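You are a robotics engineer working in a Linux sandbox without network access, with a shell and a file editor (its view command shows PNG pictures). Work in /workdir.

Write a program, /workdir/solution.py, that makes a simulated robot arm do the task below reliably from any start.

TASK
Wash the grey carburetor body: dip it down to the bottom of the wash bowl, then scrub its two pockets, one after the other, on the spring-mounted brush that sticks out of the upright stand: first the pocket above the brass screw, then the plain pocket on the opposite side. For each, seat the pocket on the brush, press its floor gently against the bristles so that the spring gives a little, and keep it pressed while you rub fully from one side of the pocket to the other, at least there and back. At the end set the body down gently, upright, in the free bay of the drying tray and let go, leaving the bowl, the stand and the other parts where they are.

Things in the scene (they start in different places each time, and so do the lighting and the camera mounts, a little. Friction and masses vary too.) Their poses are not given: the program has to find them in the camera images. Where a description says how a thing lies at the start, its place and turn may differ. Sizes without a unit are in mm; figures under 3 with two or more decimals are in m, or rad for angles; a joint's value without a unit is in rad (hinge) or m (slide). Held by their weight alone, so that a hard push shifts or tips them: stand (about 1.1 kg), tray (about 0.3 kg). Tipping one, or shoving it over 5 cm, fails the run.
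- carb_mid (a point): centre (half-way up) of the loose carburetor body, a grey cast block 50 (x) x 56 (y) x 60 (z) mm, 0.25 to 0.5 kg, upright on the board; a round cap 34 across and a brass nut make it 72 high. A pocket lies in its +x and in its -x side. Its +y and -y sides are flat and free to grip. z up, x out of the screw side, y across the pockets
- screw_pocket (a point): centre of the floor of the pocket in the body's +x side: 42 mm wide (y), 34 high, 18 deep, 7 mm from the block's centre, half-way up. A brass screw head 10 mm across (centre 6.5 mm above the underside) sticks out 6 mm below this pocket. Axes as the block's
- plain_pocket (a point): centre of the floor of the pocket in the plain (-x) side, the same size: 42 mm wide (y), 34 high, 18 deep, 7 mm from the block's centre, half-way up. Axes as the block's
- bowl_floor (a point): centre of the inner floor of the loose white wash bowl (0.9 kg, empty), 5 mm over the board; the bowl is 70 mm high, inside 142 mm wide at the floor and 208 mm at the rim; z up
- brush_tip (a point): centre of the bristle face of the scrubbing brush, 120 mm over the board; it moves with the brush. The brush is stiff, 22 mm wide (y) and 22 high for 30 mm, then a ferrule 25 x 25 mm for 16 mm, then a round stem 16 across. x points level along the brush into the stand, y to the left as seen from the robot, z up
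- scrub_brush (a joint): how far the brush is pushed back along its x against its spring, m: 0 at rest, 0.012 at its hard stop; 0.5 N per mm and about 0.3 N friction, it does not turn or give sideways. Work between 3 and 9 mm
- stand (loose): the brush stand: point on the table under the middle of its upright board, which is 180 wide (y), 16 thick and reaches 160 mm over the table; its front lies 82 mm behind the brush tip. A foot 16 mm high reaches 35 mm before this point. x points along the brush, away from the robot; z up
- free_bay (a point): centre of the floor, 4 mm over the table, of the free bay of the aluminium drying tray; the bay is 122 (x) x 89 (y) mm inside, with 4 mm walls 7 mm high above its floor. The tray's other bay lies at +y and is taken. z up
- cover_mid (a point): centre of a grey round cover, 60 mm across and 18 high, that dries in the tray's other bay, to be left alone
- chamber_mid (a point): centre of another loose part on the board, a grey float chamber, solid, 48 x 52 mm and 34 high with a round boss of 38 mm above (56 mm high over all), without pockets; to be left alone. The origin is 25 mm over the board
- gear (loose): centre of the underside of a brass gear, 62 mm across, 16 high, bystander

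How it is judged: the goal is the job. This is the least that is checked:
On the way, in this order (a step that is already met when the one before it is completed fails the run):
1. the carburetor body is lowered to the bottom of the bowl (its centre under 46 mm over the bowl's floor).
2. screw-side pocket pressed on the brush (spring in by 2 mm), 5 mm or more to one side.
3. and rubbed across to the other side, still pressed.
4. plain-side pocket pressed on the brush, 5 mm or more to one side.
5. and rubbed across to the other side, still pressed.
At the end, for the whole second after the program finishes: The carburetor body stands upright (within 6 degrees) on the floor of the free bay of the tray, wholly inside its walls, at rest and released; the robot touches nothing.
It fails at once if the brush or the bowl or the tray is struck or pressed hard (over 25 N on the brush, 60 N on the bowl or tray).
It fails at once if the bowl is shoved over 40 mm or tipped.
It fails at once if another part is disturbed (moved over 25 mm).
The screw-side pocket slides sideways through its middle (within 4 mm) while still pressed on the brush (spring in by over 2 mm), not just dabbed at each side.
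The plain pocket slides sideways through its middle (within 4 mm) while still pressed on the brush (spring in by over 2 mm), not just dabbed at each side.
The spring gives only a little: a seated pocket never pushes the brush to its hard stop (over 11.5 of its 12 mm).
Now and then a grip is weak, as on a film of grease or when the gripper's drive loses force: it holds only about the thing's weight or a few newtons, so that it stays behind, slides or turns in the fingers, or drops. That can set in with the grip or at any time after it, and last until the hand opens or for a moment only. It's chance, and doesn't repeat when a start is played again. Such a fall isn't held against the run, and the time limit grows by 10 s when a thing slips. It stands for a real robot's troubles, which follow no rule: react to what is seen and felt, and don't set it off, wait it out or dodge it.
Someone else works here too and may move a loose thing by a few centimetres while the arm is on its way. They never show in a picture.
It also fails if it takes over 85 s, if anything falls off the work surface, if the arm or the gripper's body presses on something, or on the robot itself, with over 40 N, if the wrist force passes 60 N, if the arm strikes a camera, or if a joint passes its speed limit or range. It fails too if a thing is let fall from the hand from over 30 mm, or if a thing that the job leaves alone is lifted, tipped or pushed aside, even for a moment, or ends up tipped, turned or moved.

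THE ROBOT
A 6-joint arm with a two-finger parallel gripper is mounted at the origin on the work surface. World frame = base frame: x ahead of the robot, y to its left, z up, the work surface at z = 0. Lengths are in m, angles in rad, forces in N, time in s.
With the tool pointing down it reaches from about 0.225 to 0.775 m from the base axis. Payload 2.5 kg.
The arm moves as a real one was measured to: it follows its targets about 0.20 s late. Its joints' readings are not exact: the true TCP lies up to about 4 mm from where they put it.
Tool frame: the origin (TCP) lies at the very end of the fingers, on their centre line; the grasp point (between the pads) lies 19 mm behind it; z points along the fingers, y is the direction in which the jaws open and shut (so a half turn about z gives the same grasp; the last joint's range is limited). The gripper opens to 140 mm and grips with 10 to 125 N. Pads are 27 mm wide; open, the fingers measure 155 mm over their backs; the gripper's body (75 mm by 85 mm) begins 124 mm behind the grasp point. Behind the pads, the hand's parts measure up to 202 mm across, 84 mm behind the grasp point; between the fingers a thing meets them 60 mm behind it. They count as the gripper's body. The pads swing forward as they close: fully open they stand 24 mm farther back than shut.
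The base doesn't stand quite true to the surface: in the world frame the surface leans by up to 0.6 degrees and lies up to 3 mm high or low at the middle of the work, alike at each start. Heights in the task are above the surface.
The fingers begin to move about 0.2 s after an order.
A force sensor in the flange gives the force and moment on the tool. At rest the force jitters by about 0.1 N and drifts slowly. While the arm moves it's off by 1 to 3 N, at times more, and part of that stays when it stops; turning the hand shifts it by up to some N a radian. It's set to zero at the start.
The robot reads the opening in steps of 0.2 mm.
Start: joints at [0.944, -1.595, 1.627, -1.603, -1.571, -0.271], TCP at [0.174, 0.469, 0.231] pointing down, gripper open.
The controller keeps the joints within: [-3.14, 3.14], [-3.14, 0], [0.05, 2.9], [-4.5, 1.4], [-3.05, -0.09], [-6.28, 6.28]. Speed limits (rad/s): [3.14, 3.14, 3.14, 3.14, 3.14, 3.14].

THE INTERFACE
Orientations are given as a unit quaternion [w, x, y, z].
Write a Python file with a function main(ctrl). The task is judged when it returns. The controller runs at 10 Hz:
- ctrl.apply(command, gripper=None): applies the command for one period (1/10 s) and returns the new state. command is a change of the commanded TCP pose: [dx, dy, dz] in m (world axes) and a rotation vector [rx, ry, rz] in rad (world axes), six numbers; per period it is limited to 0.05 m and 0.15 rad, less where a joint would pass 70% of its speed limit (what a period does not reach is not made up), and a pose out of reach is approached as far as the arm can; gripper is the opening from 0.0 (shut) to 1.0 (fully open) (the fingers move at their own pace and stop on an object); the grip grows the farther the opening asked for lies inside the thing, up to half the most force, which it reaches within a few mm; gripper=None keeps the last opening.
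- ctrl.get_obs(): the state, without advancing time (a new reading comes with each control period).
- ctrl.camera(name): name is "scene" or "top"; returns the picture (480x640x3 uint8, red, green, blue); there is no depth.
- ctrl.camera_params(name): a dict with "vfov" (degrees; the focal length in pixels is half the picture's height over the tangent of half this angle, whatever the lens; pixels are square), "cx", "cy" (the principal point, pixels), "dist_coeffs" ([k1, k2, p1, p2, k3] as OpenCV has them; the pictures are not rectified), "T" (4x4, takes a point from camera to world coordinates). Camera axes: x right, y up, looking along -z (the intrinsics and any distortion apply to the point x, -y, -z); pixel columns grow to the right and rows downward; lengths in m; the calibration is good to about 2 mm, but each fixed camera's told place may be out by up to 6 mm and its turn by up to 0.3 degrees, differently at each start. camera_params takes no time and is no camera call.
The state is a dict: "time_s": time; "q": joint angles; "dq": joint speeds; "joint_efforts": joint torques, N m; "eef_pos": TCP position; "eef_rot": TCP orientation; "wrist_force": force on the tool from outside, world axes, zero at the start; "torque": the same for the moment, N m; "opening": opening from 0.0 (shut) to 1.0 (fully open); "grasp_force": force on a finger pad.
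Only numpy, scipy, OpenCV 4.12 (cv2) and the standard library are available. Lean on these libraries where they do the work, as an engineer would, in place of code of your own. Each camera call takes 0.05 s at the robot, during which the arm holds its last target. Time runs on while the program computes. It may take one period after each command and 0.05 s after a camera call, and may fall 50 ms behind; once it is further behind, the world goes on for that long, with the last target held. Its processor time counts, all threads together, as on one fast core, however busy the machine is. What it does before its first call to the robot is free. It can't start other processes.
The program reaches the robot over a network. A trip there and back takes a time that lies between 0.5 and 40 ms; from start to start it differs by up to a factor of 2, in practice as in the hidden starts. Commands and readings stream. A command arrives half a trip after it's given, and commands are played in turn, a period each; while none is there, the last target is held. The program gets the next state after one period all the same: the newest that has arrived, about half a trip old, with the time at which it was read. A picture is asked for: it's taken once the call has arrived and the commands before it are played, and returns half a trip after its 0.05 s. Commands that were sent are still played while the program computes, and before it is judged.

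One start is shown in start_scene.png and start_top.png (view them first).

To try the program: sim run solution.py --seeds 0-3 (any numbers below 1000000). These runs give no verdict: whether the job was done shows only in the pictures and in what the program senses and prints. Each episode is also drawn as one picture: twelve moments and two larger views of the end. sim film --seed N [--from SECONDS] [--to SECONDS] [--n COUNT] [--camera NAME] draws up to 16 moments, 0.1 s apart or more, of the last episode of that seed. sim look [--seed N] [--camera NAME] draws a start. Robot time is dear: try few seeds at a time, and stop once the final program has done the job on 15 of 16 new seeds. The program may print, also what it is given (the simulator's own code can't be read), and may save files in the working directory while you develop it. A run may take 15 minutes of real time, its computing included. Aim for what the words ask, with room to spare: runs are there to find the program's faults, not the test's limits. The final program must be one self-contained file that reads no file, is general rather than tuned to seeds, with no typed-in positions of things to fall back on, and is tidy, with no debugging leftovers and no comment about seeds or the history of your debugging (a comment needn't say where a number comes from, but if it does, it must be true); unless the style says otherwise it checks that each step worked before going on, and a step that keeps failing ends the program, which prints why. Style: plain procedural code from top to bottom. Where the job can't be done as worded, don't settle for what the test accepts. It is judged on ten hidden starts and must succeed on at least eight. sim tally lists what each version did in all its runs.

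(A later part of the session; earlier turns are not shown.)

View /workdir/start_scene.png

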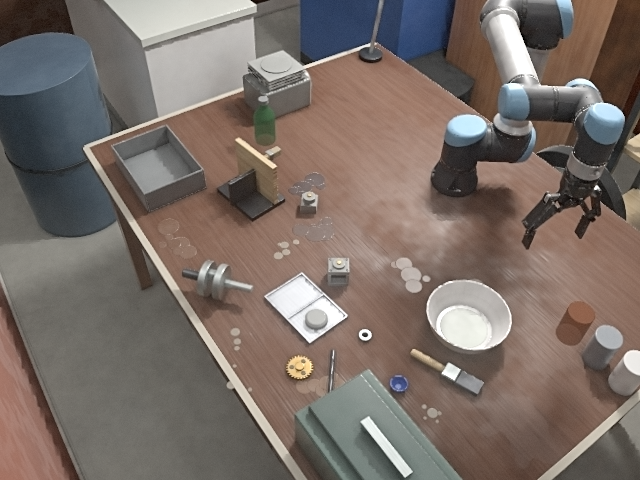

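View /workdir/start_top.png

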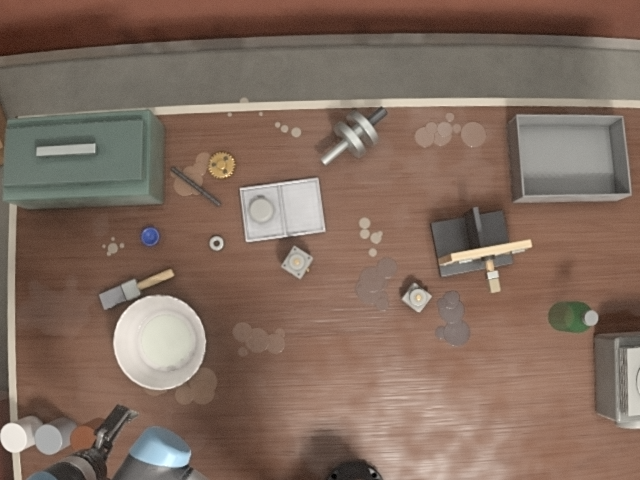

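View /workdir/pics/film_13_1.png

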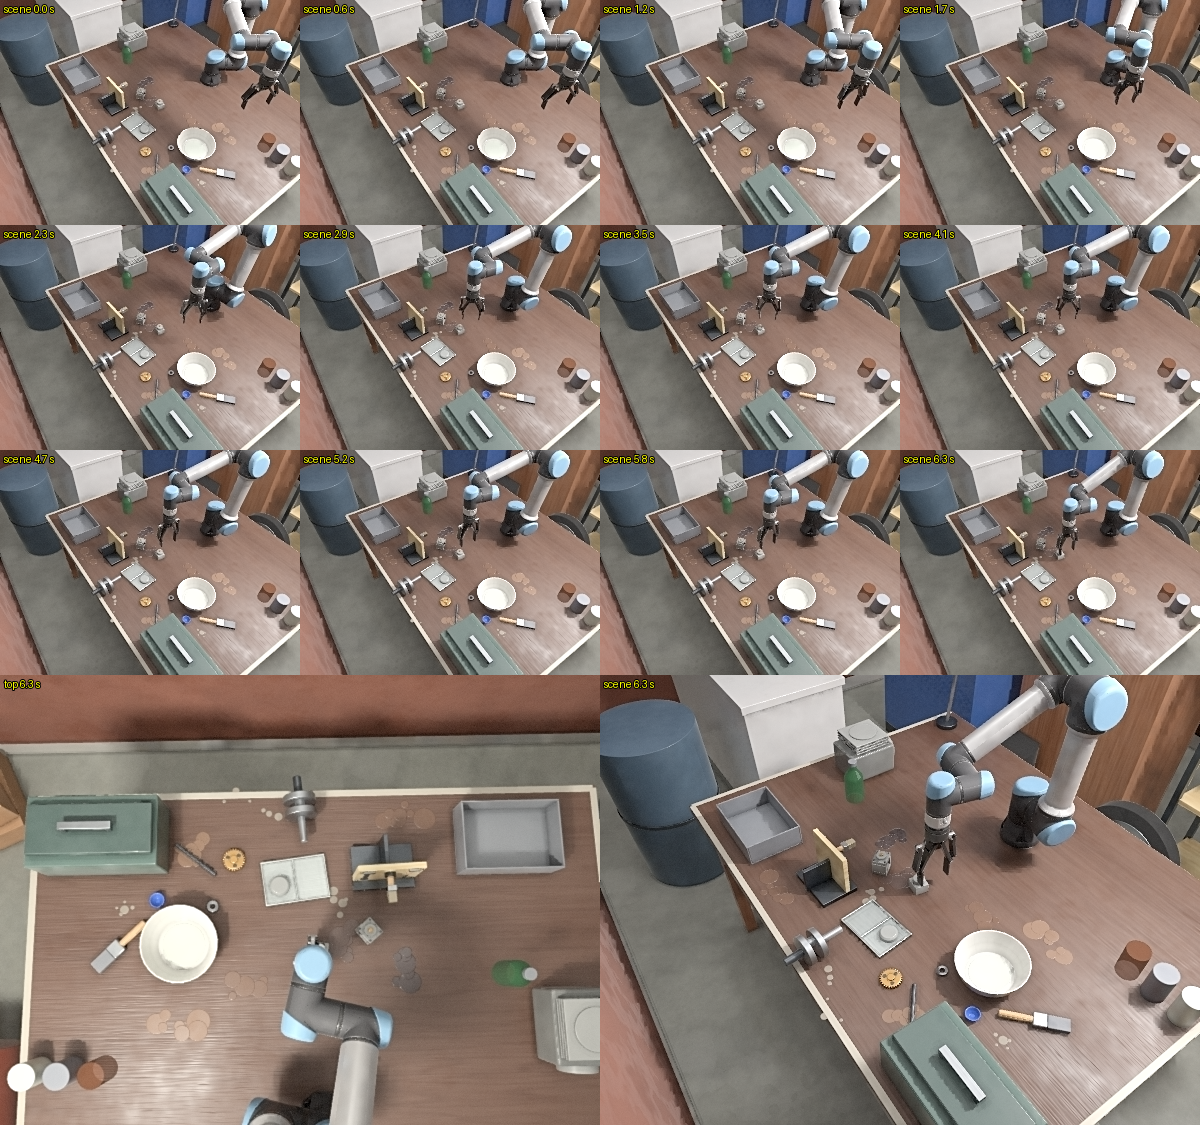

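```bash
cd /workdir; sed -i 's/^    def pic(name):/    def save(): pickle.dump((log,pics,ctrl.camera_params("scene"),ctrl.camera_params("top")),open("data\/ex1.pkl","wb"))\n&/; s/ctrl.camera(.top.)))$/&; save()/' ex1.py; sim run ex1.py --seeds 0; python3 -c "
from lib import *
log,pics,sp,tp=pickle.load(open('data/ex1.pkl','rb'))
ims=[]
for n,o,s,t in pics:
    c=crop(s,proj(sp,o['eef_pos']+[0,0,.04]),48,4);cv2.putText(c,n,(5,20),0,.7,(255,255,0),2)
    q=(proj(sp,o['eef_pos'])-proj(sp,o['eef_pos']+[0,0,.04])+48)*4;cv2.circle(c,tuple(int(v) for v in q),2,(0,255,0),-1)
    ims.append(c)
for k in (1,2,10,12):
    n,o,s,t=pics[k];ims.append(crop(t,proj(tp,o['eef_pos']+[0,0,.04]),96,2))
while len(ims)%5: ims.append(ims[0]*0)
cv2.imwrite('z.png',np.vstack([np.hstack(ims[i:i+5]) for i in range(0,len(ims),5)])[:,:,::-1])
np.set_printoptions(precision=2,suppress=True,linewidth=200)
from scipy.spatial.transform import Rotation as R
M=R.from_euler('z',14.4,degrees=True).as_matrix()
for i,(t,c,o) in enumerate(log):
    if t in('go','t','tobowl','tobrush','up','out') and i%5: continue
    print(t[:6],'%.1f'%o['time_s'],(c[:3]@M*1000).round(1),((o['eef_pos']-c[:3])@M*1000).round(1),o['wrist_force']@M,(o['torque']@M)[:2],'%.1f %.0f'%(o['opening']*140,o['grasp_force']))
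" > ex1.txt; wc ex1.txt; sed 's/  */ /g' ex1.txt | head -330
```

View /workdir/z.png

```text
seed 0: stopped at 69.67 s: the force at the wrist passed 60 N (69.67 s)
  peaks (forces smoothed over 0.04 s; joint_speed as a share of its limit): {'wrist_N': 60.0, 'joint_speed': 0.41}
seed 0 drawn, picture: /workdir/pics/film_14_0.png
1 run
  389  6864 35461 ex1.txt
 0.1 [285.3 410.6 231.2] [-0. 0. 0.] [-0.05 -0.14 0.06] [-0. 0.] 140.1 0
 0.2 [285.3 410.6 231.2] [-0. 0.1 0. ] [-0.26 -0.03 -0.26] [0. 0.01] 140.1 0
 0.3 [285.3 410.6 231.2] [0. 0. 0.] [-0.1 0.02 -0.07] [0. 0.01] 140.1 0
 0.4 [285.3 410.6 231.2] [-0. 0. 0.] [0.1 0.08 0.1 ] [-0.01 -0. ] 140.1 0
 0.5 [285.3 410.6 231.2] [ 0. 0. -0.] [-0.01 -0.08 0.01] [-0.01 0.01] 140.1 0
go 0.7 [285.8 408.6 230.7] [-0.5 2. 0.5] [-0.07 0.22 0.07] [0.02 0. ] 140.1 0
go 1.2 [304.6 339.5 214.9] [-9.2 35.1 8.2] [ 0.57 0.78 -0.4 ] [0.08 0. ] 90.9 0
go 1.7 [342.7 199.4 182.8] [-14.3 58.1 13.7] [ 1.4 0.95 -0.14] [ 0.03 -0.02] 90.9 0
go 2.2 [384.4 46.3 147.8] [-13.7 57.7 13.2] [ 0.55 -1.23 0.07] [-0.07 -0.06] 90.9 0
go 2.7 [412.4 -56.7 124.2] [-8. 33.2 7.6] [ 2.7 -0.7 -0.86] [-0.12 -0.1 ] 90.9 0
go 3.2 [417.4 -75.2 120. ] [-0.5 1.8 0.4] [ 2.43 -1.94 0.21] [-0.1 -0.1] 90.9 0
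go 3.8 [417.4 -75.2 120. ] [-0. 0. 0.] [ 2.12 -1.59 0.15] [-0.05 -0.09] 90.9 0
go 4.3 [417.4 -75.2 120. ] [-0. 0. 0.] [-0.32 0.31 -0.08] [-0. -0.01] 90.9 0
go 4.8 [417.4 -75.2 120. ] [-0. 0. -0.] [-2.49 0.94 -0.07] [0.01 0.06] 90.9 0
go 5.5 [417.4 -75.2 113.8] [0.1 0. 5.4] [-2.68 0.92 0.48] [0.02 0.07] 90.9 0
go 6.0 [417.4 -75.2 59.5] [ 0.3 -0.1 24. ] [-1.8 0.58 0.58] [0.01 0.07] 90.9 0
go 6.5 [417.4 -75.2 13.6] [ 0.1 -0. 12.8] [-2.51 1.08 -0.22] [0.01 0.08] 90.9 0
go 7.0 [417.4 -75.2 12. ] [-0. 0. 0.2] [-2.62 1.14 0.32] [0.02 0.07] 90.9 0
close 7.3 [417.4 -75.2 12. ] [0. 0. 0.] [-2.86 1.16 0.04] [0.01 0.08] 90.9 0
close 7.4 [417.4 -75.2 12. ] [-0. 0. -0.] [-2.63 1.23 0.01] [0.01 0.08] 90.9 0
close 7.5 [417.4 -75.2 12. ] [-0. 0. 0.] [-2.56 0.82 -0.01] [0.02 0.06] 70.6 0
close 7.6 [417.4 -75.2 12. ] [ 0.5 -0.2 0.5] [-1.15 0.26 1.62] [-0.24 -0.33] 54.7 64
close 7.7 [417.4 -75.2 12. ] [ 0.5 -0.2 0.5] [-2.68 1.49 7.11] [ 0.05 -0. ] 54.7 64
close 7.8 [417.4 -75.2 12. ] [ 0.6 -0.3 0.5] [-2.66 1.37 7.37] [ 0.05 -0.01] 54.7 64
close 7.9 [417.4 -75.2 12. ] [ 0.5 -0.3 0.5] [-2.78 1.41 7.35] [0.06 0. ] 54.7 64
close 8.0 [417.4 -75.2 12. ] [ 0.6 -0.3 0.5] [-2.8 1.42 7.29] [ 0.04 -0.02] 54.7 64
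close 8.1 [417.4 -75.2 12. ] [ 0.5 -0.3 0.5] [-2.77 1.45 7.43] [ 0.05 -0.02] 54.7 64
close 8.2 [417.4 -75.2 12. ] [ 0.5 -0.2 0.5] [-2.78 1.49 7.39] [ 0.05 -0.01] 54.7 64
close 8.3 [417.4 -75.2 12. ] [ 0.5 -0.2 0.5] [-2.69 1.7 7.42] [ 0.05 -0.02] 54.7 64
close 8.4 [417.4 -75.2 12. ] [ 0.5 -0.3 0.5] [-2.7 1.41 7.24] [ 0.05 -0.01] 54.7 64
close 8.5 [417.4 -75.2 12. ] [ 0.5 -0.2 0.5] [-2.82 1.5 7.5 ] [ 0.05 -0.01] 54.7 64
close 8.6 [417.4 -75.2 12. ] [ 0.5 -0.2 0.5] [-2.62 1.54 7.46] [ 0.05 -0.01] 54.7 64
close 8.7 [417.4 -75.2 12. ] [ 0.5 -0.2 0.5] [-2.8 1.3 7.33] [ 0.05 -0.02] 54.7 64
close 8.8 [417.4 -75.2 12. ] [ 0.6 -0.2 0.5] [-2.71 1.46 7.28] [ 0.05 -0.01] 54.7 64
close 8.9 [417.4 -75.2 12. ] [ 0.6 -0.2 0.5] [-2.76 1.48 7.27] [ 0.05 -0.02] 54.7 64
close 9.0 [417.4 -75.2 12. ] [ 0.5 -0.3 0.5] [-2.83 1.43 7.41] [ 0.04 -0.01] 54.7 64
close 9.1 [417.4 -75.2 12. ] [ 0.5 -0.3 0.5] [-2.7 1.37 7.18] [ 0.06 -0.02] 54.7 64
close 9.2 [417.4 -75.2 12. ] [ 0.5 -0.3 0.5] [-2.74 1.44 7.45] [ 0.05 -0.01] 54.7 64
lift 9.4 [417.4 -75.2 13.9] [ 0.5 -0.2 -1.3] [-0.58 0.68 2.11] [-0.22 -0.58] 54.7 64
lift 9.5 [417.4 -75.2 19.4] [-0.2 0.1 -6.5] [-2.47 0.88 -4.78] [0.05 0.09] 54.7 64
lift 9.6 [417.4 -75.2 28. ] [ -0.4 0.2 -12.3] [-2.46 0.77 -4.75] [0.03 0.05] 54.7 64
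lift 9.7 [417.4 -75.2 39.2] [ -0.3 0.2 -17.6] [-2.24 0.47 -4.84] [0.01 0.05] 54.7 64
lift 9.8 [417.4 -75.2 51.9] [ -0.3 0.2 -21.8] [-2.54 0.75 -4.88] [0.01 0.05] 54.7 64
lift 9.9 [417.4 -75.2 65.1] [ -0.1 0.1 -24.3] [-2.8 0.52 -4.85] [0.01 0.06] 54.7 64
lift 10.0 [417.4 -75.2 77.8] [ -0. 0.1 -24.9] [-2.84 1.34 -4.93] [0.01 0.04] 54.7 64
lift 10.1 [417.4 -75.2 89. ] [ 0.1 0. -23.5] [-2.04 1.3 -4.3 ] [0.01 0.05] 54.7 64
lift 10.2 [417.4 -75.2 97.6] [ 0.1 -0. -20.2] [-2.39 1.18 -4.3 ] [0.02 0.05] 54.7 64
lift 10.3 [417.4 -75.2 103.1] [ 0.1 -0. -15.3] [-2.46 0.66 -4.05] [0.01 0.04] 54.7 64
lift 10.4 [417.4 -75.2 105. ] [ 0. 0. -9.2] [-2.61 0.93 -4.02] [0.01 0.05] 54.7 64
lift 10.5 [417.4 -75.2 105. ] [-0. 0.1 -4.1] [-2.09 0.91 -3.86] [0.03 0.05] 54.7 64
lift 10.6 [417.4 -75.2 105. ] [-0.2 0.1 -1.8] [-2.43 0.78 -4.07] [0.02 0.05] 54.7 64
lift 10.7 [417.4 -75.2 105. ] [-0.2 0.2 -0.8] [-2.12 0.78 -4.08] [0.01 0.06] 54.7 64
lift 10.8 [417.4 -75.2 105. ] [-0.2 0.1 -0.5] [-2.55 0.61 -4.13] [0.02 0.04] 54.7 64
lift 10.9 [417.4 -75.2 105. ] [-0.2 0.2 -0.3] [-2.45 0.92 -3.91] [0.02 0.05] 54.7 64
tobowl 11.3 [422.8 -53.8 105. ] [ -4.3 -16. -0.3] [-3.06 -0.31 -3.98] [-0.13 0.1 ] 54.7 64
tobowl 11.8 [451.5 60.2 105. ] [-12.3 -51.4 -0.2] [-2.64 0.14 -3.91] [-0.07 0.07] 54.7 64
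tobowl 12.3 [489.1 209.7 105. ] [-13.2 -57.9 0.1] [-2.71 1.09 -4.63] [0.06 0.05] 54.7 64
tobowl 12.8 [513.5 307. 105. ] [ -7. -29.8 -0.1] [-2.47 1.72 -4.17] [0.18 0.02] 54.7 64
tobowl 13.3 [516. 316.6 105. ] [-0.5 -0.8 -0.4] [-2.59 0.33 -4.66] [0.04 0.06] 54.7 64
tobowl 13.9 [516. 316.6 87.5] [-0.2 -0. 12.7] [-3.11 0.59 -3.61] [0.03 0.09] 54.7 64
tobowl 14.4 [516. 316.6 37.1] [-0.2 -0.1 15.3] [-2.16 0.86 -4.34] [0.04 0.06] 54.7 64
dip 14.6 [516. 316.6 35. ] [-0.3 -0.1 3.8] [-2.38 0.63 -4.49] [0.05 0.04] 54.7 64
dip 14.7 [516. 316.6 35. ] [-0.4 -0.1 1.2] [-2.47 0.71 -4.27] [0.04 0.07] 54.7 64
dip 14.8 [516. 316.6 35. ] [-0.3 -0.1 0.2] [-2.48 0.84 -4.15] [0.04 0.05] 54.7 64
dip 14.9 [516. 316.6 35. ] [-0.3 -0.1 -0.2] [-2.27 0.56 -4.15] [0.04 0.05] 54.7 64
dip 15.0 [516. 316.6 35. ] [-0.3 -0.1 -0.3] [-2.62 0.78 -4.06] [0.04 0.06] 54.7 64
dip 15.1 [516. 316.6 33.5] [-0.3 -0.1 1.1] [-2.4 0.74 -3.94] [0.04 0.06] 54.7 64
dip 15.2 [516. 316.6 32. ] [-0.3 -0.1 2. ] [-2.38 0.72 -3.95] [0.04 0.06] 54.7 64
dip 15.3 [516. 316.6 30.5] [-0.3 -0.1 2.3] [-2.43 0.56 -3.9 ] [0.04 0.06] 54.7 64
dip 15.4 [516. 316.6 29. ] [-0.3 -0.1 2.5] [-2.95 0.71 -3.93] [0.04 0.06] 54.7 64
dip 15.5 [516. 316.6 27.5] [-0.3 -0.1 2.5] [-2.94 0.58 -3.96] [0.03 0.07] 54.7 64
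dip 15.6 [516. 316.6 26. ] [-0.3 -0.1 2.5] [-1.94 0.5 -3.7 ] [0.04 0.05] 54.7 64
dip 15.7 [516. 316.6 24.5] [-0.3 -0.1 2.5] [-1.92 0.89 -3.84] [0.04 0.05] 54.7 64
dip 15.8 [516. 316.6 23. ] [-0.3 -0.1 2.5] [-2.43 0.83 -3.92] [0.05 0.05] 54.7 64
dip 15.9 [516. 316.6 21.5] [-0.3 -0.1 2.5] [-2.41 1. -4.16] [0.07 0.06] 54.7 64
dip 16.0 [516. 316.6 20. ] [-0.3 -0.1 2.5] [-2.53 0.97 -3.99] [0.05 0.06] 54.7 64
dip 16.1 [516. 316.6 18.5] [-0.3 -0.1 2.5] [-2.34 0.95 -3.97] [0.05 0.07] 54.7 64
dip 16.2 [516. 316.6 17. ] [-0.3 -0.1 2.5] [-2.48 0.8 -3.85] [0.04 0.06] 54.7 64
dip 16.3 [516. 316.6 15.5] [0.2 0.1 3.2] [-5.36 -0.55 12.61] [-0.18 1.16] 54.7 65
dip 16.4 [516. 316.6 15.5] [0.8 0.5 3. ] [-7.87 -1.74 27.14] [-0.31 2.39] 54.7 67
dip 16.5 [516. 316.6 15.5] [1.2 0.6 2.9] [-9.13 -1.6 33.91] [-0.47 3.1 ] 54.7 68
dip 16.6 [516. 316.6 15.5] [1.3 0.7 2.9] [-9.59 -1.99 36.17] [-0.54 3.35] 54.7 68
dip 16.7 [516. 316.6 15.5] [1.4 0.8 2.9] [-9.79 -1.71 37.03] [-0.56 3.45] 54.7 68
dip 16.8 [516. 316.6 15.5] [1.4 0.8 2.8] [-9.77 -1.96 37.09] [-0.59 3.51] 54.7 68
dip 16.9 [516. 316.6 15.5] [1.4 0.8 2.9] [-10.05 -1.99 37.42] [-0.59 3.53] 54.7 68
dip 17.0 [516. 316.6 15.5] [1.4 0.7 2.9] [-9.87 -1.92 37.32] [-0.6 3.55] 54.7 68
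dip 17.1 [516. 316.6 15.5] [1.4 0.8 2.9] [-9.99 -2.07 37.41] [-0.6 3.54] 54.7 68
dip 17.2 [516. 316.6 15.5] [1.4 0.8 2.8] [-9.98 -2.07 37.33] [-0.6 3.54] 54.7 68
dip 17.3 [516. 316.6 15.5] [1.4 0.7 2.9] [-9.89 -2.24 37.33] [-0.6 3.55] 54.7 68
dip 17.4 [516. 316.6 15.5] [1.4 0.8 2.8] [-10.11 -2.12 37.21] [-0.61 3.55] 54.7 68
dip 17.5 [516. 316.6 15.5] [1.4 0.8 2.9] [-10.12 -1.98 37.52] [-0.6 3.55] 54.7 68
dip 17.6 [516. 316.6 15.5] [1.4 0.7 2.8] [-10.04 -2.15 37.3 ] [-0.6 3.54] 54.7 68
up 18.0 [516. 316.6 30.9] [ -0.1 -0. -11.4] [-2.69 0.58 -5.16] [-0.01 0.15] 54.7 64
up 18.5 [516. 316.6 89.6] [ -0. -0. -22.7] [-2.6 0.91 -3.78] [0.04 0.04] 54.7 64
tobrus 19.0 [513.8 309.8 105. ] [ 1.8 5.9 -1.8] [-2.32 1.18 -4.29] [0.11 0.03] 54.7 64
tobrus 19.5 [490.1 235.9 104.6] [11.4 35.3 -0.1] [-2.07 1.53 -4.16] [ 0.15 -0. ] 54.7 64
tobrus 20.0 [446.5 99.4 104. ] [19.1 56.1 0.5] [-1.53 1. -4.43] [ 0.09 -0. ] 54.7 64
tobrus 20.5 [394.6 -63.1 103.2] [21.7 62.1 0.4] [-0.49 0.3 -3.95] [ 0. -0.02] 54.7 64
tobrus 21.0 [ 348.2 -208.1 102.5] [18.3 52.3 0. ] [ 0.21 -0.19 -4.38] [-0.08 -0.04] 54.7 64
tobrus 21.5 [ 319.9 -296.8 102.1] [ 9.4 28. -0.1] [ 0.48 -0.49 -3.92] [-0.15 -0.04] 54.7 64
tobrus 22.0 [ 314.9 -312.2 102. ] [ 0.4 1.8 -0.3] [ 1.5 -0.64 -3.88] [-0.08 -0.07] 54.7 64
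tobrus 22.6 [ 314.9 -312.2 102. ] [-0.1 0.3 -0.3] [ 1.46 -0.73 -4.1 ] [-0.06 -0.09] 54.7 64
tobrus 23.1 [ 314.9 -312.2 102. ] [-0.1 0.3 -0.3] [ 3.54 -2.06 -4.33] [-0.11 -0.16] 54.7 64
tobrus 23.6 [ 314.9 -312.2 102. ] [-0.1 0.3 -0.3] [ 4.49 -6.05 -4.23] [-0.24 -0.2 ] 54.7 64
tobrus 24.1 [ 314.9 -312.2 102. ] [-0.1 0.3 -0.3] [ 5.26 -6.37 -4.2 ] [-0.24 -0.2 ] 54.7 64
tobrus 24.8 [ 349.9 -312.2 102. ] [-12.1 0.1 -0.2] [ 4.83 -6.64 -4.41] [-0.24 -0.28] 54.7 64
tobrus 25.3 [ 349.9 -312.2 102. ] [-0.3 0.2 -0.3] [ 4.83 -6.73 -4.54] [-0.26 -0.2 ] 54.7 64
in 25.5 [ 349.9 -312.2 102. ] [-0.1 0.3 -0.3] [ 4.79 -6.45 -4.23] [-0.26 -0.2 ] 54.7 64
in 25.6 [ 349.9 -312.2 102. ] [-0.1 0.3 -0.3] [ 5.04 -6.5 -4.52] [-0.24 -0.2 ] 54.7 64
in 25.7 [ 349.9 -312.2 102. ] [-0.2 0.3 -0.3] [ 4.85 -6.4 -4.54] [-0.25 -0.2 ] 54.7 64
in 25.8 [ 349.9 -312.2 102. ] [-0.1 0.3 -0.3] [ 5.07 -6.42 -4.26] [-0.25 -0.19] 54.7 64
in 25.9 [ 349.9 -312.2 102. ] [-0.1 0.3 -0.3] [ 4.91 -6.52 -4.36] [-0.25 -0.2 ] 54.7 64
in 26.0 [ 351.4 -312.2 102. ] [-1.6 0.3 -0.3] [ 4.7 -6.41 -4.06] [-0.25 -0.17] 54.7 64
in 26.1 [ 352.9 -312.2 102. ] [-2.5 0.3 -0.3] [ 4.59 -6.47 -4.06] [-0.25 -0.18] 54.7 64
in 26.2 [ 354.4 -312.2 102. ] [-2.8 0.3 -0.3] [ 4.72 -6.58 -4.29] [-0.24 -0.18] 54.7 64
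in 26.3 [ 355.9 -312.2 102. ] [-3. 0.3 -0.3] [ 4.63 -6.33 -4.41] [-0.26 -0.19] 54.7 64
in 26.4 [ 357.4 -312.2 102. ] [-3. 0.3 -0.3] [ 4.28 -6.89 -4.46] [-0.24 -0.18] 54.7 64
in 26.5 [ 358.9 -312.2 102. ] [-3.1 0.3 -0.3] [ 4.69 -6.67 -4.06] [-0.25 -0.2 ] 54.7 64
in 26.6 [ 360.4 -312.2 102. ] [-3. 0.3 -0.3] [ 4.44 -6.59 -4.22] [-0.25 -0.18] 54.7 64
in 26.7 [ 361.9 -312.2 102. ] [-3.1 0.3 -0.3] [ 4.57 -6.33 -4.32] [-0.26 -0.19] 54.7 64
in 26.8 [ 363.4 -312.2 102. ] [-3. 0.3 -0.3] [ 4.76 -7.05 -4.18] [-0.26 -0.2 ] 54.7 64
in 26.9 [ 364.9 -312.2 102. ] [-3.1 0.3 -0.3] [ 4.43 -6.61 -4.27] [-0.26 -0.18] 54.7 64
in 27.0 [ 366.4 -312.2 102. ] [-3. 0.3 -0.3] [ 4.41 -6.73 -4.29] [-0.24 -0.19] 54.7 64
in 27.1 [ 367.9 -312.2 102. ] [-3.1 0.3 -0.3] [ 4.9 -6.75 -4.33] [-0.26 -0.19] 54.7 64
in 27.2 [ 369.4 -312.2 102. ] [-3.1 0.3 -0.3] [ 4.88 -6.58 -4.13] [-0.25 -0.2 ] 54.7 64
in 27.3 [ 370.9 -312.2 102. ] [-3.1 0.3 -0.3] [ 5.06 -6.48 -4.47] [-0.25 -0.21] 54.7 64
in 27.4 [ 372.4 -312.2 102. ] [-3.1 0.2 -0.3] [ 4.83 -6.5 -4.36] [-0.25 -0.2 ] 54.7 64
in 27.5 [ 372.4 -312.2 102. ] [-1.6 0.2 -0.3] [ 4.83 -6.35 -3.88] [-0.24 -0.23] 54.7 64
in 27.6 [ 372.4 -312.2 102. ] [-0.8 0.3 -0.3] [ 4.97 -6.42 -3.93] [-0.25 -0.21] 54.7 64
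in 27.7 [ 372.4 -312.2 102. ] [-0.4 0.3 -0.3] [ 4.79 -6.4 -4.37] [-0.24 -0.21] 54.7 64
in 27.8 [ 372.4 -312.2 102. ] [-0.2 0.2 -0.3] [ 4.78 -6.26 -4.14] [-0.25 -0.19] 54.7 64
in 27.9 [ 372.4 -312.2 102. ] [-0.2 0.3 -0.3] [ 4.64 -6.36 -4.35] [-0.25 -0.2 ] 54.7 64
in 28.0 [ 372.4 -312.2 102. ] [-0.2 0.3 -0.3] [ 4.41 -6.43 -4.15] [-0.25 -0.2 ] 54.7 64
in 28.1 [ 372.4 -312.2 102. ] [-0.2 0.3 -0.3] [ 4.94 -6.47 -4.25] [-0.25 -0.19] 54.7 64
in 28.2 [ 372.4 -312.2 102. ] [-0.1 0.3 -0.3] [ 4.68 -6.45 -4.11] [-0.24 -0.19] 54.7 64
in 28.3 [ 372.4 -312.2 102. ] [-0.1 0.3 -0.3] [ 4.46 -6.24 -3.99] [-0.25 -0.2 ] 54.7 64
in 28.4 [ 372.4 -312.2 102. ] [-0.1 0.3 -0.3] [ 4.61 -6.48 -4.16] [-0.25 -0.19] 54.7 64
in 28.5 [ 372.4 -312.2 102. ] [-0.2 0.2 -0.3] [ 4.67 -6.44 -4.02] [-0.25 -0.19] 54.7 64
in 28.6 [ 372.4 -312.2 102. ] [-0.1 0.3 -0.3] [ 4.77 -6.26 -4.24] [-0.25 -0.19] 54.7 64
in 28.7 [ 372.4 -312.2 102. ] [-0.1 0.3 -0.3] [ 4.51 -6.35 -4.25] [-0.26 -0.18] 54.7 64
press 28.9 [ 372.4 -312.2 102. ] [-0.1 0.2 -0.3] [ 4.59 -6.58 -4.09] [-0.26 -0.19] 54.7 64
press 29.0 [ 372.4 -312.2 102. ] [-0.2 0.3 -0.3] [ 4.93 -6.46 -4.16] [-0.25 -0.19] 54.7 64
press 29.1 [ 372.4 -312.2 102. ] [-0.1 0.3 -0.3] [ 4.44 -6.36 -4.1 ] [-0.25 -0.18] 54.7 64
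press 29.2 [ 372.4 -312.2 102. ] [-0.1 0.3 -0.3] [ 4.7 -6.52 -3.99] [-0.25 -0.19] 54.7 64
press 29.3 [ 372.4 -312.2 102. ] [-0.1 0.3 -0.3] [ 4.86 -6.33 -4.39] [-0.25 -0.2 ] 54.7 64
press 29.4 [ 372.9 -312.2 102. ] [-0.6 0.3 -0.3] [ 4.65 -6.49 -4.13] [-0.25 -0.17] 54.7 64
press 29.5 [ 373.4 -312.2 102. ] [-0.9 0.3 -0.3] [ 4.72 -6.08 -4.01] [-0.24 -0.19] 54.7 64
press 29.6 [ 373.9 -312.2 102. ] [-1.1 0.2 -0.3] [ 4.58 -6.42 -4.34] [-0.25 -0.19] 54.7 64
press 29.7 [ 374.4 -312.2 102. ] [-1.1 0.3 -0.3] [ 4.9 -6.53 -4.63] [-0.25 -0.19] 54.7 64
press 29.8 [ 374.9 -312.2 102. ] [-1.1 0.3 -0.3] [ 4.61 -6.31 -4.13] [-0.24 -0.2 ] 54.7 64
press 29.9 [ 375.4 -312.2 102. ] [-1.1 0.3 -0.3] [ 4.78 -6.13 -4.42] [-0.25 -0.2 ] 54.7 64
press 30.0 [ 375.9 -312.2 102. ] [-1.1 0.3 -0.3] [ 4.75 -6.33 -4.39] [-0.25 -0.2 ] 54.7 64
press 30.1 [ 376.4 -312.2 102. ] [-1.2 0.3 -0.3] [ 4.79 -6.59 -3.95] [-0.25 -0.21] 54.7 64
press 30.2 [ 376.9 -312.2 102. ] [-1.1 0.3 -0.3] [ 4.85 -6.45 -4.26] [-0.26 -0.21] 54.7 64
press 30.3 [ 377.4 -312.2 102. ] [-1.1 0.3 -0.3] [ 4.96 -6.53 -4.2 ] [-0.25 -0.2 ] 54.7 64
press 30.4 [ 377.9 -312.2 102. ] [-1.1 0.3 -0.3] [ 5.06 -6.48 -4.14] [-0.25 -0.19] 54.7 64
press 30.5 [ 378.4 -312.2 102. ] [-1.1 0.3 -0.3] [ 5.14 -6.53 -4.21] [-0.26 -0.21] 54.7 64
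press 30.6 [ 378.9 -312.2 102. ] [-1.1 0.3 -0.3] [ 5.03 -6.81 -3.91] [-0.25 -0.21] 54.7 64
press 30.7 [ 379.4 -312.2 102. ] [-1.1 0.2 -0.3] [ 4.89 -6.37 -4.08] [-0.24 -0.21] 54.7 64
press 30.8 [ 379.9 -312.2 102. ] [-1.1 0.3 -0.3] [ 4.81 -6.49 -4.25] [-0.25 -0.21] 54.7 64
press 30.9 [ 380.4 -312.2 102. ] [-1.1 0.3 -0.3] [ 4.86 -6.59 -3.88] [-0.26 -0.2 ] 54.7 64
press 31.0 [ 380.9 -312.2 102. ] [-1.1 0.3 -0.3] [ 4.69 -6.7 -3.87] [-0.25 -0.2 ] 54.7 64
press 31.1 [ 381.4 -312.2 102. ] [-1.1 0.3 -0.3] [ 4.71 -6.5 -3.7 ] [-0.26 -0.2 ] 54.7 64
press 31.2 [ 381.9 -312.2 102. ] [-1.1 0.3 -0.3] [ 4.99 -6.53 -4.02] [-0.26 -0.2 ] 54.7 64
press 31.3 [ 382.4 -312.2 102. ] [-1.1 0.3 -0.3] [ 4.89 -6.47 -3.99] [-0.24 -0.2 ] 54.7 64
press 31.4 [ 382.9 -312.2 102. ] [-1.1 0.2 -0.3] [ 4.9 -6.6 -4.12] [-0.26 -0.21] 54.7 64
press 31.5 [ 383.4 -312.2 102. ] [-1.2 0.3 -0.3] [ 4.9 -6.49 -4.12] [-0.25 -0.2 ] 54.7 64
press 31.6 [ 383.9 -312.2 102. ] [-1.1 0.3 -0.3] [ 4.78 -6.73 -4.19] [-0.25 -0.21] 54.7 64
press 31.7 [ 384.4 -312.2 102. ] [-1.1 0.3 -0.3] [ 4.96 -6.51 -4.16] [-0.26 -0.19] 54.7 64
press 31.8 [ 384.9 -312.2 102. ] [-1.1 0.3 -0.3] [ 4.78 -6.79 -3.94] [-0.26 -0.2 ] 54.7 64
press 31.9 [ 385.4 -312.2 102. ] [-1.1 0.3 -0.3] [ 4.8 -6.58 -4.42] [-0.26 -0.2 ] 54.7 64
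press 32.0 [ 385.9 -312.2 102. ] [-1.1 0.2 -0.3] [ 5.02 -6.53 -4.2 ] [-0.25 -0.19] 54.7 64
press 32.1 [ 386.4 -312.2 102. ] [-1.1 0.3 -0.3] [ 4.92 -6.56 -4.24] [-0.25 -0.2 ] 54.7 64
press 32.2 [ 386.9 -312.2 102. ] [-1.1 0.3 -0.3] [ 4.9 -6.58 -4.09] [-0.25 -0.21] 54.7 64
press 32.3 [ 387.4 -312.2 102. ] [-1.1 0.3 -0.3] [ 5.07 -6.69 -4.06] [-0.24 -0.2 ] 54.7 64
press 32.4 [ 387.9 -312.2 102. ] [-1.2 0.3 -0.4] [ 4.87 -6.17 -4.15] [-0.24 -0.2 ] 54.7 64
press 32.5 [ 388.4 -312.2 102. ] [-1.1 0.3 -0.3] [ 4.77 -6.1 -4.09] [-0.25 -0.2 ] 54.7 64
press 32.6 [ 388.9 -312.2 102. ] [-1.1 0.2 -0.3] [ 4.63 -6.66 -3.98] [-0.25 -0.2 ] 54.7 64
press 32.7 [ 389.4 -312.2 102. ] [-1.1 0.2 -0.3] [ 4.68 -6.62 -3.92] [-0.25 -0.11] 54.7 64
press 32.8 [ 389.9 -312.2 102. ] [-1.2 0.3 -0.3] [ 4.18 -6.6 -4.05] [-0.24 -0.02] 54.7 64
press 32.9 [ 390.4 -312.2 102. ] [-1.2 0.2 -0.3] [ 3.72 -6.34 -3.77] [-0.23 0.06] 54.7 64
press 33.0 [ 390.9 -312.2 102. ] [-1.2 0.2 -0.3] [ 3.54 -6.48 -3.5 ] [-0.23 0.13] 54.7 64
press 33.1 [ 391.4 -312.2 102. ] [-1.2 0.3 -0.3] [ 3.4 -6.22 -3.39] [-0.22 0.2 ] 54.7 64
press 33.2 [ 391.9 -312.2 102. ] [-1.3 0.3 -0.3] [ 3.25 -6.5 -3.64] [-0.21 0.28] 54.7 64
press 33.3 [ 392.4 -312.2 102. ] [-1.3 0.2 -0.4] [ 3.17 -6.33 -3.82] [-0.21 0.33] 54.7 64
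press 33.4 [ 392.4 -312.2 102. ] [-0.9 0.3 -0.4] [ 3.1 -6.18 -3.74] [-0.21 0.39] 54.7 64
press 33.5 [ 392.4 -312.2 102. ] [-0.6 0.3 -0.4] [ 2.98 -6.29 -3.46] [-0.19 0.43] 54.7 64
press 33.6 [ 392.4 -312.2 102. ] [-0.5 0.3 -0.4] [ 2.94 -6.5 -3.77] [-0.19 0.47] 54.7 64
press 33.7 [ 392.4 -312.2 102. ] [-0.4 0.3 -0.4] [ 2.89 -6.32 -3.55] [-0.19 0.46] 54.7 64
press 33.8 [ 392.4 -312.2 102. ] [-0.4 0.3 -0.4] [ 2.88 -6.27 -3.74] [-0.19 0.46] 54.7 64
press 33.9 [ 392.4 -312.2 102. ] [-0.4 0.2 -0.4] [ 2.84 -6.38 -3.73] [-0.19 0.48] 54.7 64
press 34.0 [ 392.4 -312.2 102. ] [-0.4 0.3 -0.4] [ 2.85 -6.42 -3.51] [-0.19 0.47] 54.7 64
press 34.1 [ 392.4 -312.2 102. ] [-0.4 0.2 -0.4] [ 2.7 -6.28 -3.88] [-0.18 0.47] 54.7 64
press 34.2 [ 392.4 -312.2 102. ] [-0.4 0.3 -0.4] [ 2.81 -6.2 -3.74] [-0.18 0.47] 54.7 64
press 34.3 [ 392.4 -312.2 102. ] [-0.4 0.2 -0.4] [ 2.73 -6.39 -3.75] [-0.19 0.48] 54.7 64
press 34.4 [ 392.4 -312.2 102. ] [-0.4 0.3 -0.4] [ 2.88 -6.3 -3.86] [-0.18 0.48] 54.7 64
press 34.5 [ 392.4 -312.2 102. ] [-0.4 0.3 -0.4] [ 2.67 -6.25 -3.54] [-0.19 0.48] 54.7 64
press 34.6 [ 392.4 -312.2 102. ] [-0.4 0.3 -0.4] [ 2.66 -6.22 -3.67] [-0.18 0.47] 54.7 64
left 34.8 [ 392.4 -312.2 102. ] [-0.4 0.2 -0.4] [ 2.51 -6.32 -3.74] [-0.19 0.47] 54.7 64
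left 34.9 [ 392.4 -312.2 102. ] [-0.4 0.3 -0.4] [ 2.75 -6.26 -3.69] [-0.19 0.47] 54.7 64
left 35.0 [ 392.4 -312.2 102. ] [-0.4 0.3 -0.4] [ 2.63 -6.34 -3.73] [-0.17 0.47] 54.7 64
left 35.1 [ 392.4 -312.2 102. ] [-0.4 0.3 -0.4] [ 2.94 -6.31 -3.74] [-0.19 0.47] 54.7 64
left 35.2 [ 392.4 -312.2 102. ] [-0.4 0.3 -0.4] [ 2.57 -6.22 -3.95] [-0.19 0.48] 54.7 64
left 35.3 [ 392.4 -311.4 102. ] [-0.4 -0.5 -0.4] [ 2.77 -6.63 -3.97] [-0.29 0.46] 54.7 64
left 35.4 [ 392.4 -310.6 102. ] [-0.4 -1. -0.4] [ 2.74 -6.96 -4.23] [-0.38 0.41] 54.7 64
left 35.5 [ 392.4 -309.8 102. ] [-0.4 -1.2 -0.4] [ 2.86 -7.04 -4.21] [-0.37 0.41] 54.7 64
left 35.6 [ 392.4 -309. 102. ] [-0.4 -1.3 -0.4] [ 2.8 -7.06 -4.2 ] [-0.37 0.42] 54.7 64
left 35.7 [ 392.4 -308.2 102. ] [-0.4 -1.4 -0.4] [ 2.82 -7. -4.24] [-0.36 0.4 ] 54.7 64
left 35.8 [ 392.4 -307.4 102. ] [-0.4 -1.4 -0.3] [ 2.65 -6.99 -4.19] [-0.36 0.4 ] 54.7 64
left 35.9 [ 392.4 -306.6 102. ] [-0.4 -1.3 -0.4] [ 2.73 -6.98 -3.86] [-0.36 0.39] 54.7 64
left 36.0 [ 392.4 -305.8 102. ] [-0.4 -1.4 -0.4] [ 2.85 -7.26 -3.87] [-0.37 0.37] 54.7 64
left 36.1 [ 392.4 -305. 102. ] [-0.4 -1.4 -0.4] [ 3.09 -7.14 -3.84] [-0.36 0.39] 54.7 64
left 36.2 [ 392.4 -304.2 102. ] [-0.4 -1.3 -0.4] [ 3.2 -7.16 -3.9 ] [-0.36 0.37] 54.7 64
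left 36.3 [ 392.4 -303.4 102. ] [-0.4 -1.3 -0.4] [ 3.32 -7.01 -4.16] [-0.36 0.37] 54.7 64
left 36.4 [ 392.4 -302.6 102. ] [-0.3 -1.4 -0.4] [ 3.43 -7.31 -4.55] [-0.55 0.23] 54.7 64
left 36.5 [ 392.4 -301.8 102. ] [-0.3 -1.4 -0.3] [ 3.95 -7.99 -4.55] [-0.6 0.19] 54.7 64
left 36.6 [ 392.4 -301. 102. ] [-0.3 -1.5 -0.3] [ 3.7 -7.66 -4.16] [-0.64 0.16] 54.7 64
left 36.7 [ 392.4 -300.2 102. ] [-0.3 -1.5 -0.3] [ 3.71 -7.96 -4.35] [-0.66 0.13] 54.7 64
left 36.8 [ 392.4 -299.4 102. ] [-0.3 -1.5 -0.3] [ 4.12 -8.24 -4.29] [-0.66 0.11] 54.7 64
left 36.9 [ 392.4 -298.6 102. ] [-0.3 -1.5 -0.3] [ 4.45 -7.97 -4.18] [-0.67 0.09] 54.7 64
left 37.0 [ 392.4 -297.8 102. ] [-0.3 -1.5 -0.3] [ 4.43 -8.02 -4.35] [-0.67 0.07] 54.7 64
left 37.1 [ 392.4 -297. 102. ] [-0.3 -1.5 -0.3] [ 4.35 -8.07 -4.46] [-0.68 0.05] 54.7 64
left 37.2 [ 392.4 -296.2 102. ] [-0.3 -1.5 -0.3] [ 4.36 -8.48 -4.13] [-0.67 0.04] 54.7 64
left 37.3 [ 392.4 -295.4 102. ] [-0.3 -1.5 -0.3] [ 4.25 -8.44 -4.29] [-0.68 0.02] 54.7 64
left 37.4 [ 392.4 -294.6 102. ] [-0.3 -1.5 -0.3] [ 4.43 -8.17 -4.19] [-0.68 0.01] 54.7 64
left 37.5 [ 392.4 -293.8 102. ] [-0.3 -1.5 -0.3] [ 4.44 -8.43 -4.31] [-0.68 -0. ] 54.7 64
left 37.6 [ 392.4 -293. 102. ] [-0.2 -1.5 -0.3] [ 4.56 -8.42 -4.52] [-0.69 -0.02] 54.7 64
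left 37.7 [ 392.4 -292.2 102. ] [-0.2 -1.5 -0.3] [ 4.36 -8.31 -4.31] [-0.68 -0.02] 54.7 64
left 37.8 [ 392.4 -292.2 102. ] [-0.2 -0.7 -0.3] [ 4.44 -8.11 -4.25] [-0.65 -0.04] 54.7 64
left 37.9 [ 392.4 -292.2 102. ] [-0.2 -0.2 -0.3] [ 4.3 -8.01 -4.17] [-0.66 -0.04] 54.7 64
left 38.0 [ 392.4 -292.2 102. ] [-0.2 -0. -0.3] [ 4.43 -8.11 -4.41] [-0.66 -0.04] 54.7 64
left 38.1 [ 392.4 -292.2 102. ] [-0.2 0. -0.3] [ 4.28 -8.13 -4.48] [-0.67 -0.04] 54.7 64
left 38.2 [ 392.4 -292.2 102. ] [-0.2 0. -0.3] [ 4.49 -8.35 -4.33] [-0.68 -0.04] 54.7 64
left 38.3 [ 392.4 -292.2 102. ] [-0.3 0.1 -0.3] [ 4.51 -8.03 -4.29] [-0.68 -0.06] 54.7 64
left 38.4 [ 392.4 -292.2 102. ] [-0.2 0.1 -0.3] [ 4.56 -8.22 -4.22] [-0.68 -0.03] 54.7 64
left 38.5 [ 392.4 -292.2 102. ] [-0.2 0.1 -0.3] [ 4.43 -8.24 -4.34] [-0.68 -0.05] 54.7 64
left 38.6 [ 392.4 -292.2 102. ] [-0.2 0.1 -0.3] [ 4.52 -8.2 -4.19] [-0.67 -0.05] 54.7 64
left 38.7 [ 392.4 -292.2 102. ] [-0.3 0.1 -0.3] [ 4.53 -7.96 -4.02] [-0.68 -0.05] 54.7 64
left 38.8 [ 392.4 -292.2 102. ] [-0.2 0.1 -0.3] [ 4.68 -8.11 -4.46] [-0.68 -0.05] 54.7 64
left 38.9 [ 392.4 -292.2 102. ] [-0.2 0.1 -0.3] [ 4.57 -8.12 -4.24] [-0.68 -0.05] 54.7 64
left 39.0 [ 392.4 -292.2 102. ] [-0.2 0.1 -0.3] [ 4.41 -8.19 -4.22] [-0.68 -0.05] 54.7 64
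right 39.2 [ 392.4 -292.2 102. ] [-0.2 0.1 -0.3] [ 4.45 -7.99 -4.37] [-0.68 -0.05] 54.7 64
right 39.3 [ 392.4 -292.2 102. ] [-0.2 0.1 -0.3] [ 4.49 -8.06 -4.18] [-0.68 -0.04] 54.7 64
right 39.4 [ 392.4 -292.2 102. ] [-0.3 0.1 -0.3] [ 4.62 -8.36 -4.25] [-0.69 -0.05] 54.7 64
right 39.5 [ 392.4 -292.2 102. ] [-0.2 0.1 -0.3] [ 4.52 -8.3 -4.38] [-0.67 -0.04] 54.7 64
right 39.6 [ 392.4 -292.2 102. ] [-0.2 0.1 -0.3] [ 4.51 -8.14 -4.26] [-0.68 -0.04] 54.7 64
right 39.7 [ 392.4 -293. 102. ] [-0.2 0.8 -0.3] [ 4.55 -7.92 -4.02] [-0.6 -0.04] 54.7 64
right 39.8 [ 392.4 -293.8 102. ] [-0.2 1.4 -0.3] [ 4.64 -6.55 -4.17] [-0.21 0. ] 54.7 64
right 39.9 [ 392.4 -294.6 102. ] [-0.2 1.7 -0.3] [ 4.52 -6.49 -3.79] [-0.21 0.01] 54.7 64
right 40.0 [ 392.4 -295.4 102. ] [-0.2 1.8 -0.3] [ 4.46 -6.16 -4.48] [-0.21 0.01] 54.7 64
right 40.1 [ 392.4 -296.2 102. ] [-0.3 1.8 -0.4] [ 4.33 -6.26 -4.54] [-0.22 0.02] 54.7 64
right 40.2 [ 392.4 -297. 102. ] [-0.3 1.8 -0.4] [ 4.38 -6.39 -4.26] [-0.22 0.02] 54.7 64
right 40.3 [ 392.4 -297.8 102. ] [-0.2 1.8 -0.3] [ 4.49 -6.38 -4.48] [-0.2 0.03] 54.7 64
right 40.4 [ 392.4 -298.6 102. ] [-0.3 1.8 -0.3] [ 4.21 -6.14 -3.97] [-0.19 0.04] 54.7 64
right 40.5 [ 392.4 -299.4 102. ] [-0.2 1.8 -0.4] [ 4.45 -6.17 -4.05] [-0.2 0.03] 54.7 64
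right 40.6 [ 392.4 -300.2 102. ] [-0.3 1.8 -0.4] [ 4.19 -5.89 -3.89] [-0.19 0.04] 54.7 64
right 40.7 [ 392.4 -301. 102. ] [-0.2 1.8 -0.4] [ 4.1 -6.16 -3.87] [-0.19 0.04] 54.7 64
right 40.8 [ 392.4 -301.8 102. ] [-0.3 1.8 -0.4] [ 4.12 -5.79 -4.34] [-0.19 0.05] 54.7 64
right 40.9 [ 392.4 -302.6 102. ] [-0.3 1.8 -0.4] [ 4.03 -5.84 -3.96] [-0.19 0.06] 54.7 64
right 41.0 [ 392.4 -303.4 102. ] [-0.3 1.8 -0.4] [ 3.89 -5.85 -4.01] [-0.19 0.07] 54.7 64
right 41.1 [ 392.4 -304.2 102. ] [-0.3 1.8 -0.4] [ 4.18 -5.92 -4.06] [-0.19 0.06] 54.7 64
right 41.2 [ 392.4 -305. 102. ] [-0.3 1.8 -0.3] [ 4.2 -6.33 -4.32] [-0.19 0.07] 54.7 64
right 41.3 [ 392.4 -305.8 102. ] [-0.3 1.8 -0.4] [ 4.29 -6.05 -4.18] [-0.2 0.07] 54.7 64
right 41.4 [ 392.4 -306.6 102. ] [-0.3 1.9 -0.4] [ 4.43 -6.05 -4.51] [-0.18 0.07] 54.7 64
right 41.5 [ 392.4 -307.4 102. ] [-0.3 1.8 -0.4] [ 4.13 -6.12 -4.23] [-0.19 0.09] 54.7 64
right 41.6 [ 392.4 -308.2 102. ] [-0.3 1.8 -0.3] [ 4.14 -5.73 -4.45] [-0.18 0.09] 54.7 64
right 41.7 [ 392.4 -309. 102. ] [-0.3 1.8 -0.4] [ 3.93 -5.82 -4.22] [-0.18 0.09] 54.7 64
right 41.8 [ 392.4 -309.8 102. ] [-0.3 1.9 -0.3] [ 4. -6.15 -4.19] [-0.19 0.11] 54.7 64
right 41.9 [ 392.4 -310.6 102. ] [-0.3 1.8 -0.4] [ 4.08 -6.17 -4.06] [-0.18 0.1 ] 54.7 64
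right 42.0 [ 392.4 -311.4 102. ] [-0.3 1.8 -0.3] [ 4.01 -6.2 -4.31] [-0.18 0.12] 54.7 64
right 42.1 [ 392.4 -312.2 102. ] [-0.3 1.9 -0.4] [ 4.23 -6.45 -4.41] [-0.19 0.1 ] 54.7 64
right 42.2 [ 392.4 -313. 102. ] [-0.3 1.9 -0.4] [ 4.21 -5.26 -3.71] [0.15 0.09] 54.7 64
right 42.3 [ 392.4 -313.8 102. ] [-0.2 2. -0.4] [ 4.3 -5.45 -4.33] [ 0.15 -0.05] 54.7 64
right 42.4 [ 392.4 -314.6 102. ] [-0.2 2. -0.4] [ 4.86 -5.24 -4.18] [ 0.15 -0.1 ] 54.7 64
right 42.5 [ 392.4 -315.4 102. ] [-0.2 2. -0.4] [ 4.56 -5.11 -4.16] [ 0.15 -0.11] 54.7 64
right 42.6 [ 392.4 -316.2 102. ] [-0.2 2. -0.4] [ 4.73 -5.29 -4.08] [ 0.15 -0.12] 54.7 64
right 42.7 [ 392.4 -317. 102. ] [-0.2 2. -0.4] [ 4.86 -5.07 -4.27] [ 0.15 -0.13] 54.7 64
right 42.8 [ 392.4 -317.8 102. ] [-0.2 2. -0.4] [ 5.17 -5.17 -4.13] [ 0.15 -0.14] 54.7 64
right 42.9 [ 392.4 -318.6 102. ] [-0.2 2. -0.4] [ 4.83 -4.87 -4.18] [ 0.16 -0.14] 54.7 64
right 43.0 [ 392.4 -319.4 102. ] [-0.2 2. -0.4] [ 4.81 -4.95 -3.78] [ 0.16 -0.14] 54.7 64
right 43.1 [ 392.4 -320.2 102. ] [-0.2 2. -0.4] [ 4.83 -5.15 -4.01] [ 0.15 -0.14] 54.7 64
right 43.2 [ 392.4 -321. 102. ] [-0.2 2. -0.4] [ 4.87 -4.93 -3.92] [ 0.17 -0.14] 54.7 64
right 43.3 [ 392.4 -321.8 102. ] [-0.2 2. -0.4] [ 5.05 -4.93 -3.82] [ 0.16 -0.14] 54.7 64
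right 43.4 [ 392.4 -322.6 102. ] [-0.2 2. -0.4] [ 4.96 -4.77 -4.26] [ 0.16 -0.13] 54.7 64
right 43.5 [ 392.4 -323.4 102. ] [-0.2 2. -0.4] [ 4.75 -5.03 -4.15] [ 0.15 -0.13] 54.7 64
right 43.6 [ 392.4 -324.2 102. ] [-0.2 2. -0.4] [ 4.7 -5.13 -4.16] [ 0.18 -0.13] 54.7 64
right 43.7 [ 392.4 -324.2 102. ] [-0.2 1.2 -0.4] [ 4.61 -4.57 -3.92] [ 0.2 -0.12] 54.7 64
right 43.8 [ 392.4 -324.2 102. ] [-0.1 0.8 -0.4] [ 4.91 -4.7 -3.84] [ 0.2 -0.12] 54.7 64
right 43.9 [ 392.4 -324.2 102. ] [-0.2 0.6 -0.4] [ 4.85 -4.9 -4.27] [ 0.2 -0.12] 54.7 64
right 44.0 [ 392.4 -324.2 102. ] [-0.2 0.5 -0.4] [ 4.57 -5.21 -4.08] [ 0.21 -0.13] 54.7 64
right 44.1 [ 392.4 -324.2 102. ] [-0.2 0.5 -0.5] [ 4.66 -5.15 -4.06] [ 0.21 -0.13] 54.7 64
right 44.2 [ 392.4 -324.2 102. ] [-0.2 0.5 -0.4] [ 4.7 -4.97 -4.13] [ 0.21 -0.12] 54.7 64
right 44.3 [ 392.4 -324.2 102. ] [-0.2 0.5 -0.4] [ 4.53 -5.11 -4.08] [ 0.21 -0.12] 54.7 64
right 44.4 [ 392.4 -324.2 102. ] [-0.2 0.5 -0.4] [ 4.87 -5.02 -4.06] [ 0.21 -0.12] 54.7 64
right 44.5 [ 392.4 -324.2 102. ] [-0.2 0.5 -0.4] [ 4.86 -4.88 -4.13] [ 0.21 -0.12] 54.7 64
right 44.6 [ 392.4 -324.2 102. ] [-0.2 0.5 -0.4] [ 4.61 -5.09 -4.08] [ 0.21 -0.12] 54.7 64
right 44.7 [ 392.4 -324.2 102. ] [-0.2 0.4 -0.4] [ 4.54 -4.79 -4.35] [ 0.21 -0.11] 54.7 64
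right 44.8 [ 392.4 -324.2 102. ] [-0.2 0.5 -0.4] [ 4.68 -5.17 -4.03] [ 0.21 -0.12] 54.7 64
right 44.9 [ 392.4 -324.2 102. ] [-0.1 0.5 -0.4] [ 4.83 -4.72 -4.26] [ 0.22 -0.12] 54.7 64
mid 45.1 [ 392.4 -324.2 102. ] [-0.2 0.5 -0.5] [ 4.58 -4.88 -4.38] [ 0.21 -0.11] 54.7 64
mid 45.2 [ 392.4 -324.2 102. ] [-0.2 0.5 -0.4] [ 4.86 -4.89 -4.2 ] [ 0.21 -0.11] 54.7 64
mid 45.4 [ 392.4 -324.2 102. ] [-0.2 0.4 -0.4] [ 4.58 -5.06 -4.05] [ 0.21 -0.11] 54.7 64
mid 45.5 [ 392.4 -324.2 102. ] [-0.2 0.4 -0.4] [ 4.78 -5.01 -4.23] [ 0.22 -0.11] 54.7 64
mid 45.5 [ 392.4 -324.2 102. ] [-0.2 0.5 -0.4] [ 4.68 -4.89 -4.21] [ 0.21 -0.11] 54.7 64
mid 45.6 [ 392.4 -322.7 102. ] [-0.2 -1. -0.4] [ 4.88 -5.37 -4.53] [ 0.03 -0.15] 54.7 64
mid 45.8 [ 392.4 -321.2 102. ] [-0.2 -2. -0.3] [ 4.91 -6.32 -4.29] [-0.27 -0.19] 54.7 64
mid 45.9 [ 392.4 -319.7 102. ] [-0.2 -2.4 -0.3] [ 5.21 -6.64 -4.05] [-0.25 -0.2 ] 54.7 64
mid 46.0 [ 392.4 -318.2 102. ] [-0.1 -2.6 -0.3] [ 5.06 -6.66 -4.37] [-0.26 -0.21] 54.7 64
mid 46.0 [ 392.4 -316.7 102. ] [-0.2 -2.6 -0.3] [ 5.03 -6.85 -4.4 ] [-0.25 -0.21] 54.7 64
mid 46.1 [ 392.4 -315.2 102. ] [-0.2 -2.6 -0.3] [ 5.03 -6.64 -4.06] [-0.25 -0.2 ] 54.7 64
mid 46.2 [ 392.4 -313.7 102. ] [-0.2 -2.7 -0.3] [ 5.15 -6.67 -4.26] [-0.27 -0.19] 54.7 64
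mid 46.4 [ 392.4 -313.7 102. ] [-0.2 -1.2 -0.4] [ 4.83 -6.75 -4.46] [-0.24 -0.2 ] 54.7 64
mid 46.5 [ 392.4 -313.7 102. ] [-0.1 -0.3 -0.3] [ 4.87 -6.55 -4.32] [-0.24 -0.2 ] 54.7 64
mid 46.5 [ 392.4 -313.7 102. ] [-0.1 0.1 -0.3] [ 5.11 -6.64 -4.02] [-0.26 -0.2 ] 54.7 64
mid 46.6 [ 392.4 -313.7 102. ] [-0.2 0.2 -0.4] [ 4.89 -6.87 -4.02] [-0.27 -0.2 ] 54.7 64
mid 46.8 [ 392.4 -313.7 102. ] [-0.2 0.2 -0.3] [ 5.09 -6.85 -4.44] [-0.26 -0.21] 54.7 64
mid 46.9 [ 392.4 -313.7 102. ] [-0.2 0.2 -0.3] [ 4.95 -6.91 -4.29] [-0.26 -0.2 ] 54.7 64
mid 47.0 [ 392.4 -313.7 102. ] [-0.1 0.2 -0.3] [ 4.96 -6.86 -4.4 ] [-0.26 -0.2 ] 54.7 64
mid 47.0 [ 392.4 -313.7 102. ] [-0.2 0.3 -0.4] [ 5. -6.78 -4.41] [-0.26 -0.2 ] 54.7 64
out 47.4 [ 392.4 -313.7 102. ] [-0.2 0.3 -0.3] [ 4.93 -7.1 -4.38] [-0.26 -0.21] 54.7 64
out 47.9 [ 389.4 -313.7 102. ] [ 1.6 0.2 -0.3] [ 5.19 -6.84 -4.07] [-0.26 -0.22] 54.7 64
out 48.4 [ 384.4 -313.7 102. ] [ 1.8 0.2 -0.3] [ 5.1 -6.61 -4.12] [-0.26 -0.21] 54.7 64
out 48.9 [ 380.4 -313.7 102. ] [ 0.8 0.3 -0.3] [ 5.3 -6.44 -4.16] [-0.24 -0.21] 54.7 64
out 49.4 [ 380.4 -313.7 102. ] [-0.1 0.3 -0.3] [ 5.27 -6.11 -4.15] [-0.24 -0.21] 54.7 64
out 49.9 [ 347.7 -312.9 102. ] [23.7 -0.3 -0.3] [ 6.38 -6.56 -4.46] [-0.26 -0.39] 54.7 64
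out 50.4 [ 314.9 -312.2 102. ] [ 2.9 0. -0.1] [ 5.03 -6.51 -3.55] [-0.26 -0.13] 54.7 64
out 50.9 [ 314.9 -312.2 102. ] [-0.1 0.3 -0.3] [ 4.74 -4.8 -4.01] [-0.21 -0.2 ] 54.7 64
out 51.4 [ 314.9 -312.2 102. ] [-0.1 0.3 -0.3] [ 3.43 -2.3 -4.29] [-0.12 -0.15] 54.7 64
out 51.9 [ 314.9 -312.2 102. ] [-0.1 0.3 -0.3] [-1.22 -0.01 -4.12] [-0.01 -0. ] 54.7 64
out 52.4 [ 314.9 -312.2 102. ] [-0.1 0.3 -0.3] [-6.63 0.56 -4.53] [-0.02 0.19] 54.7 64
```

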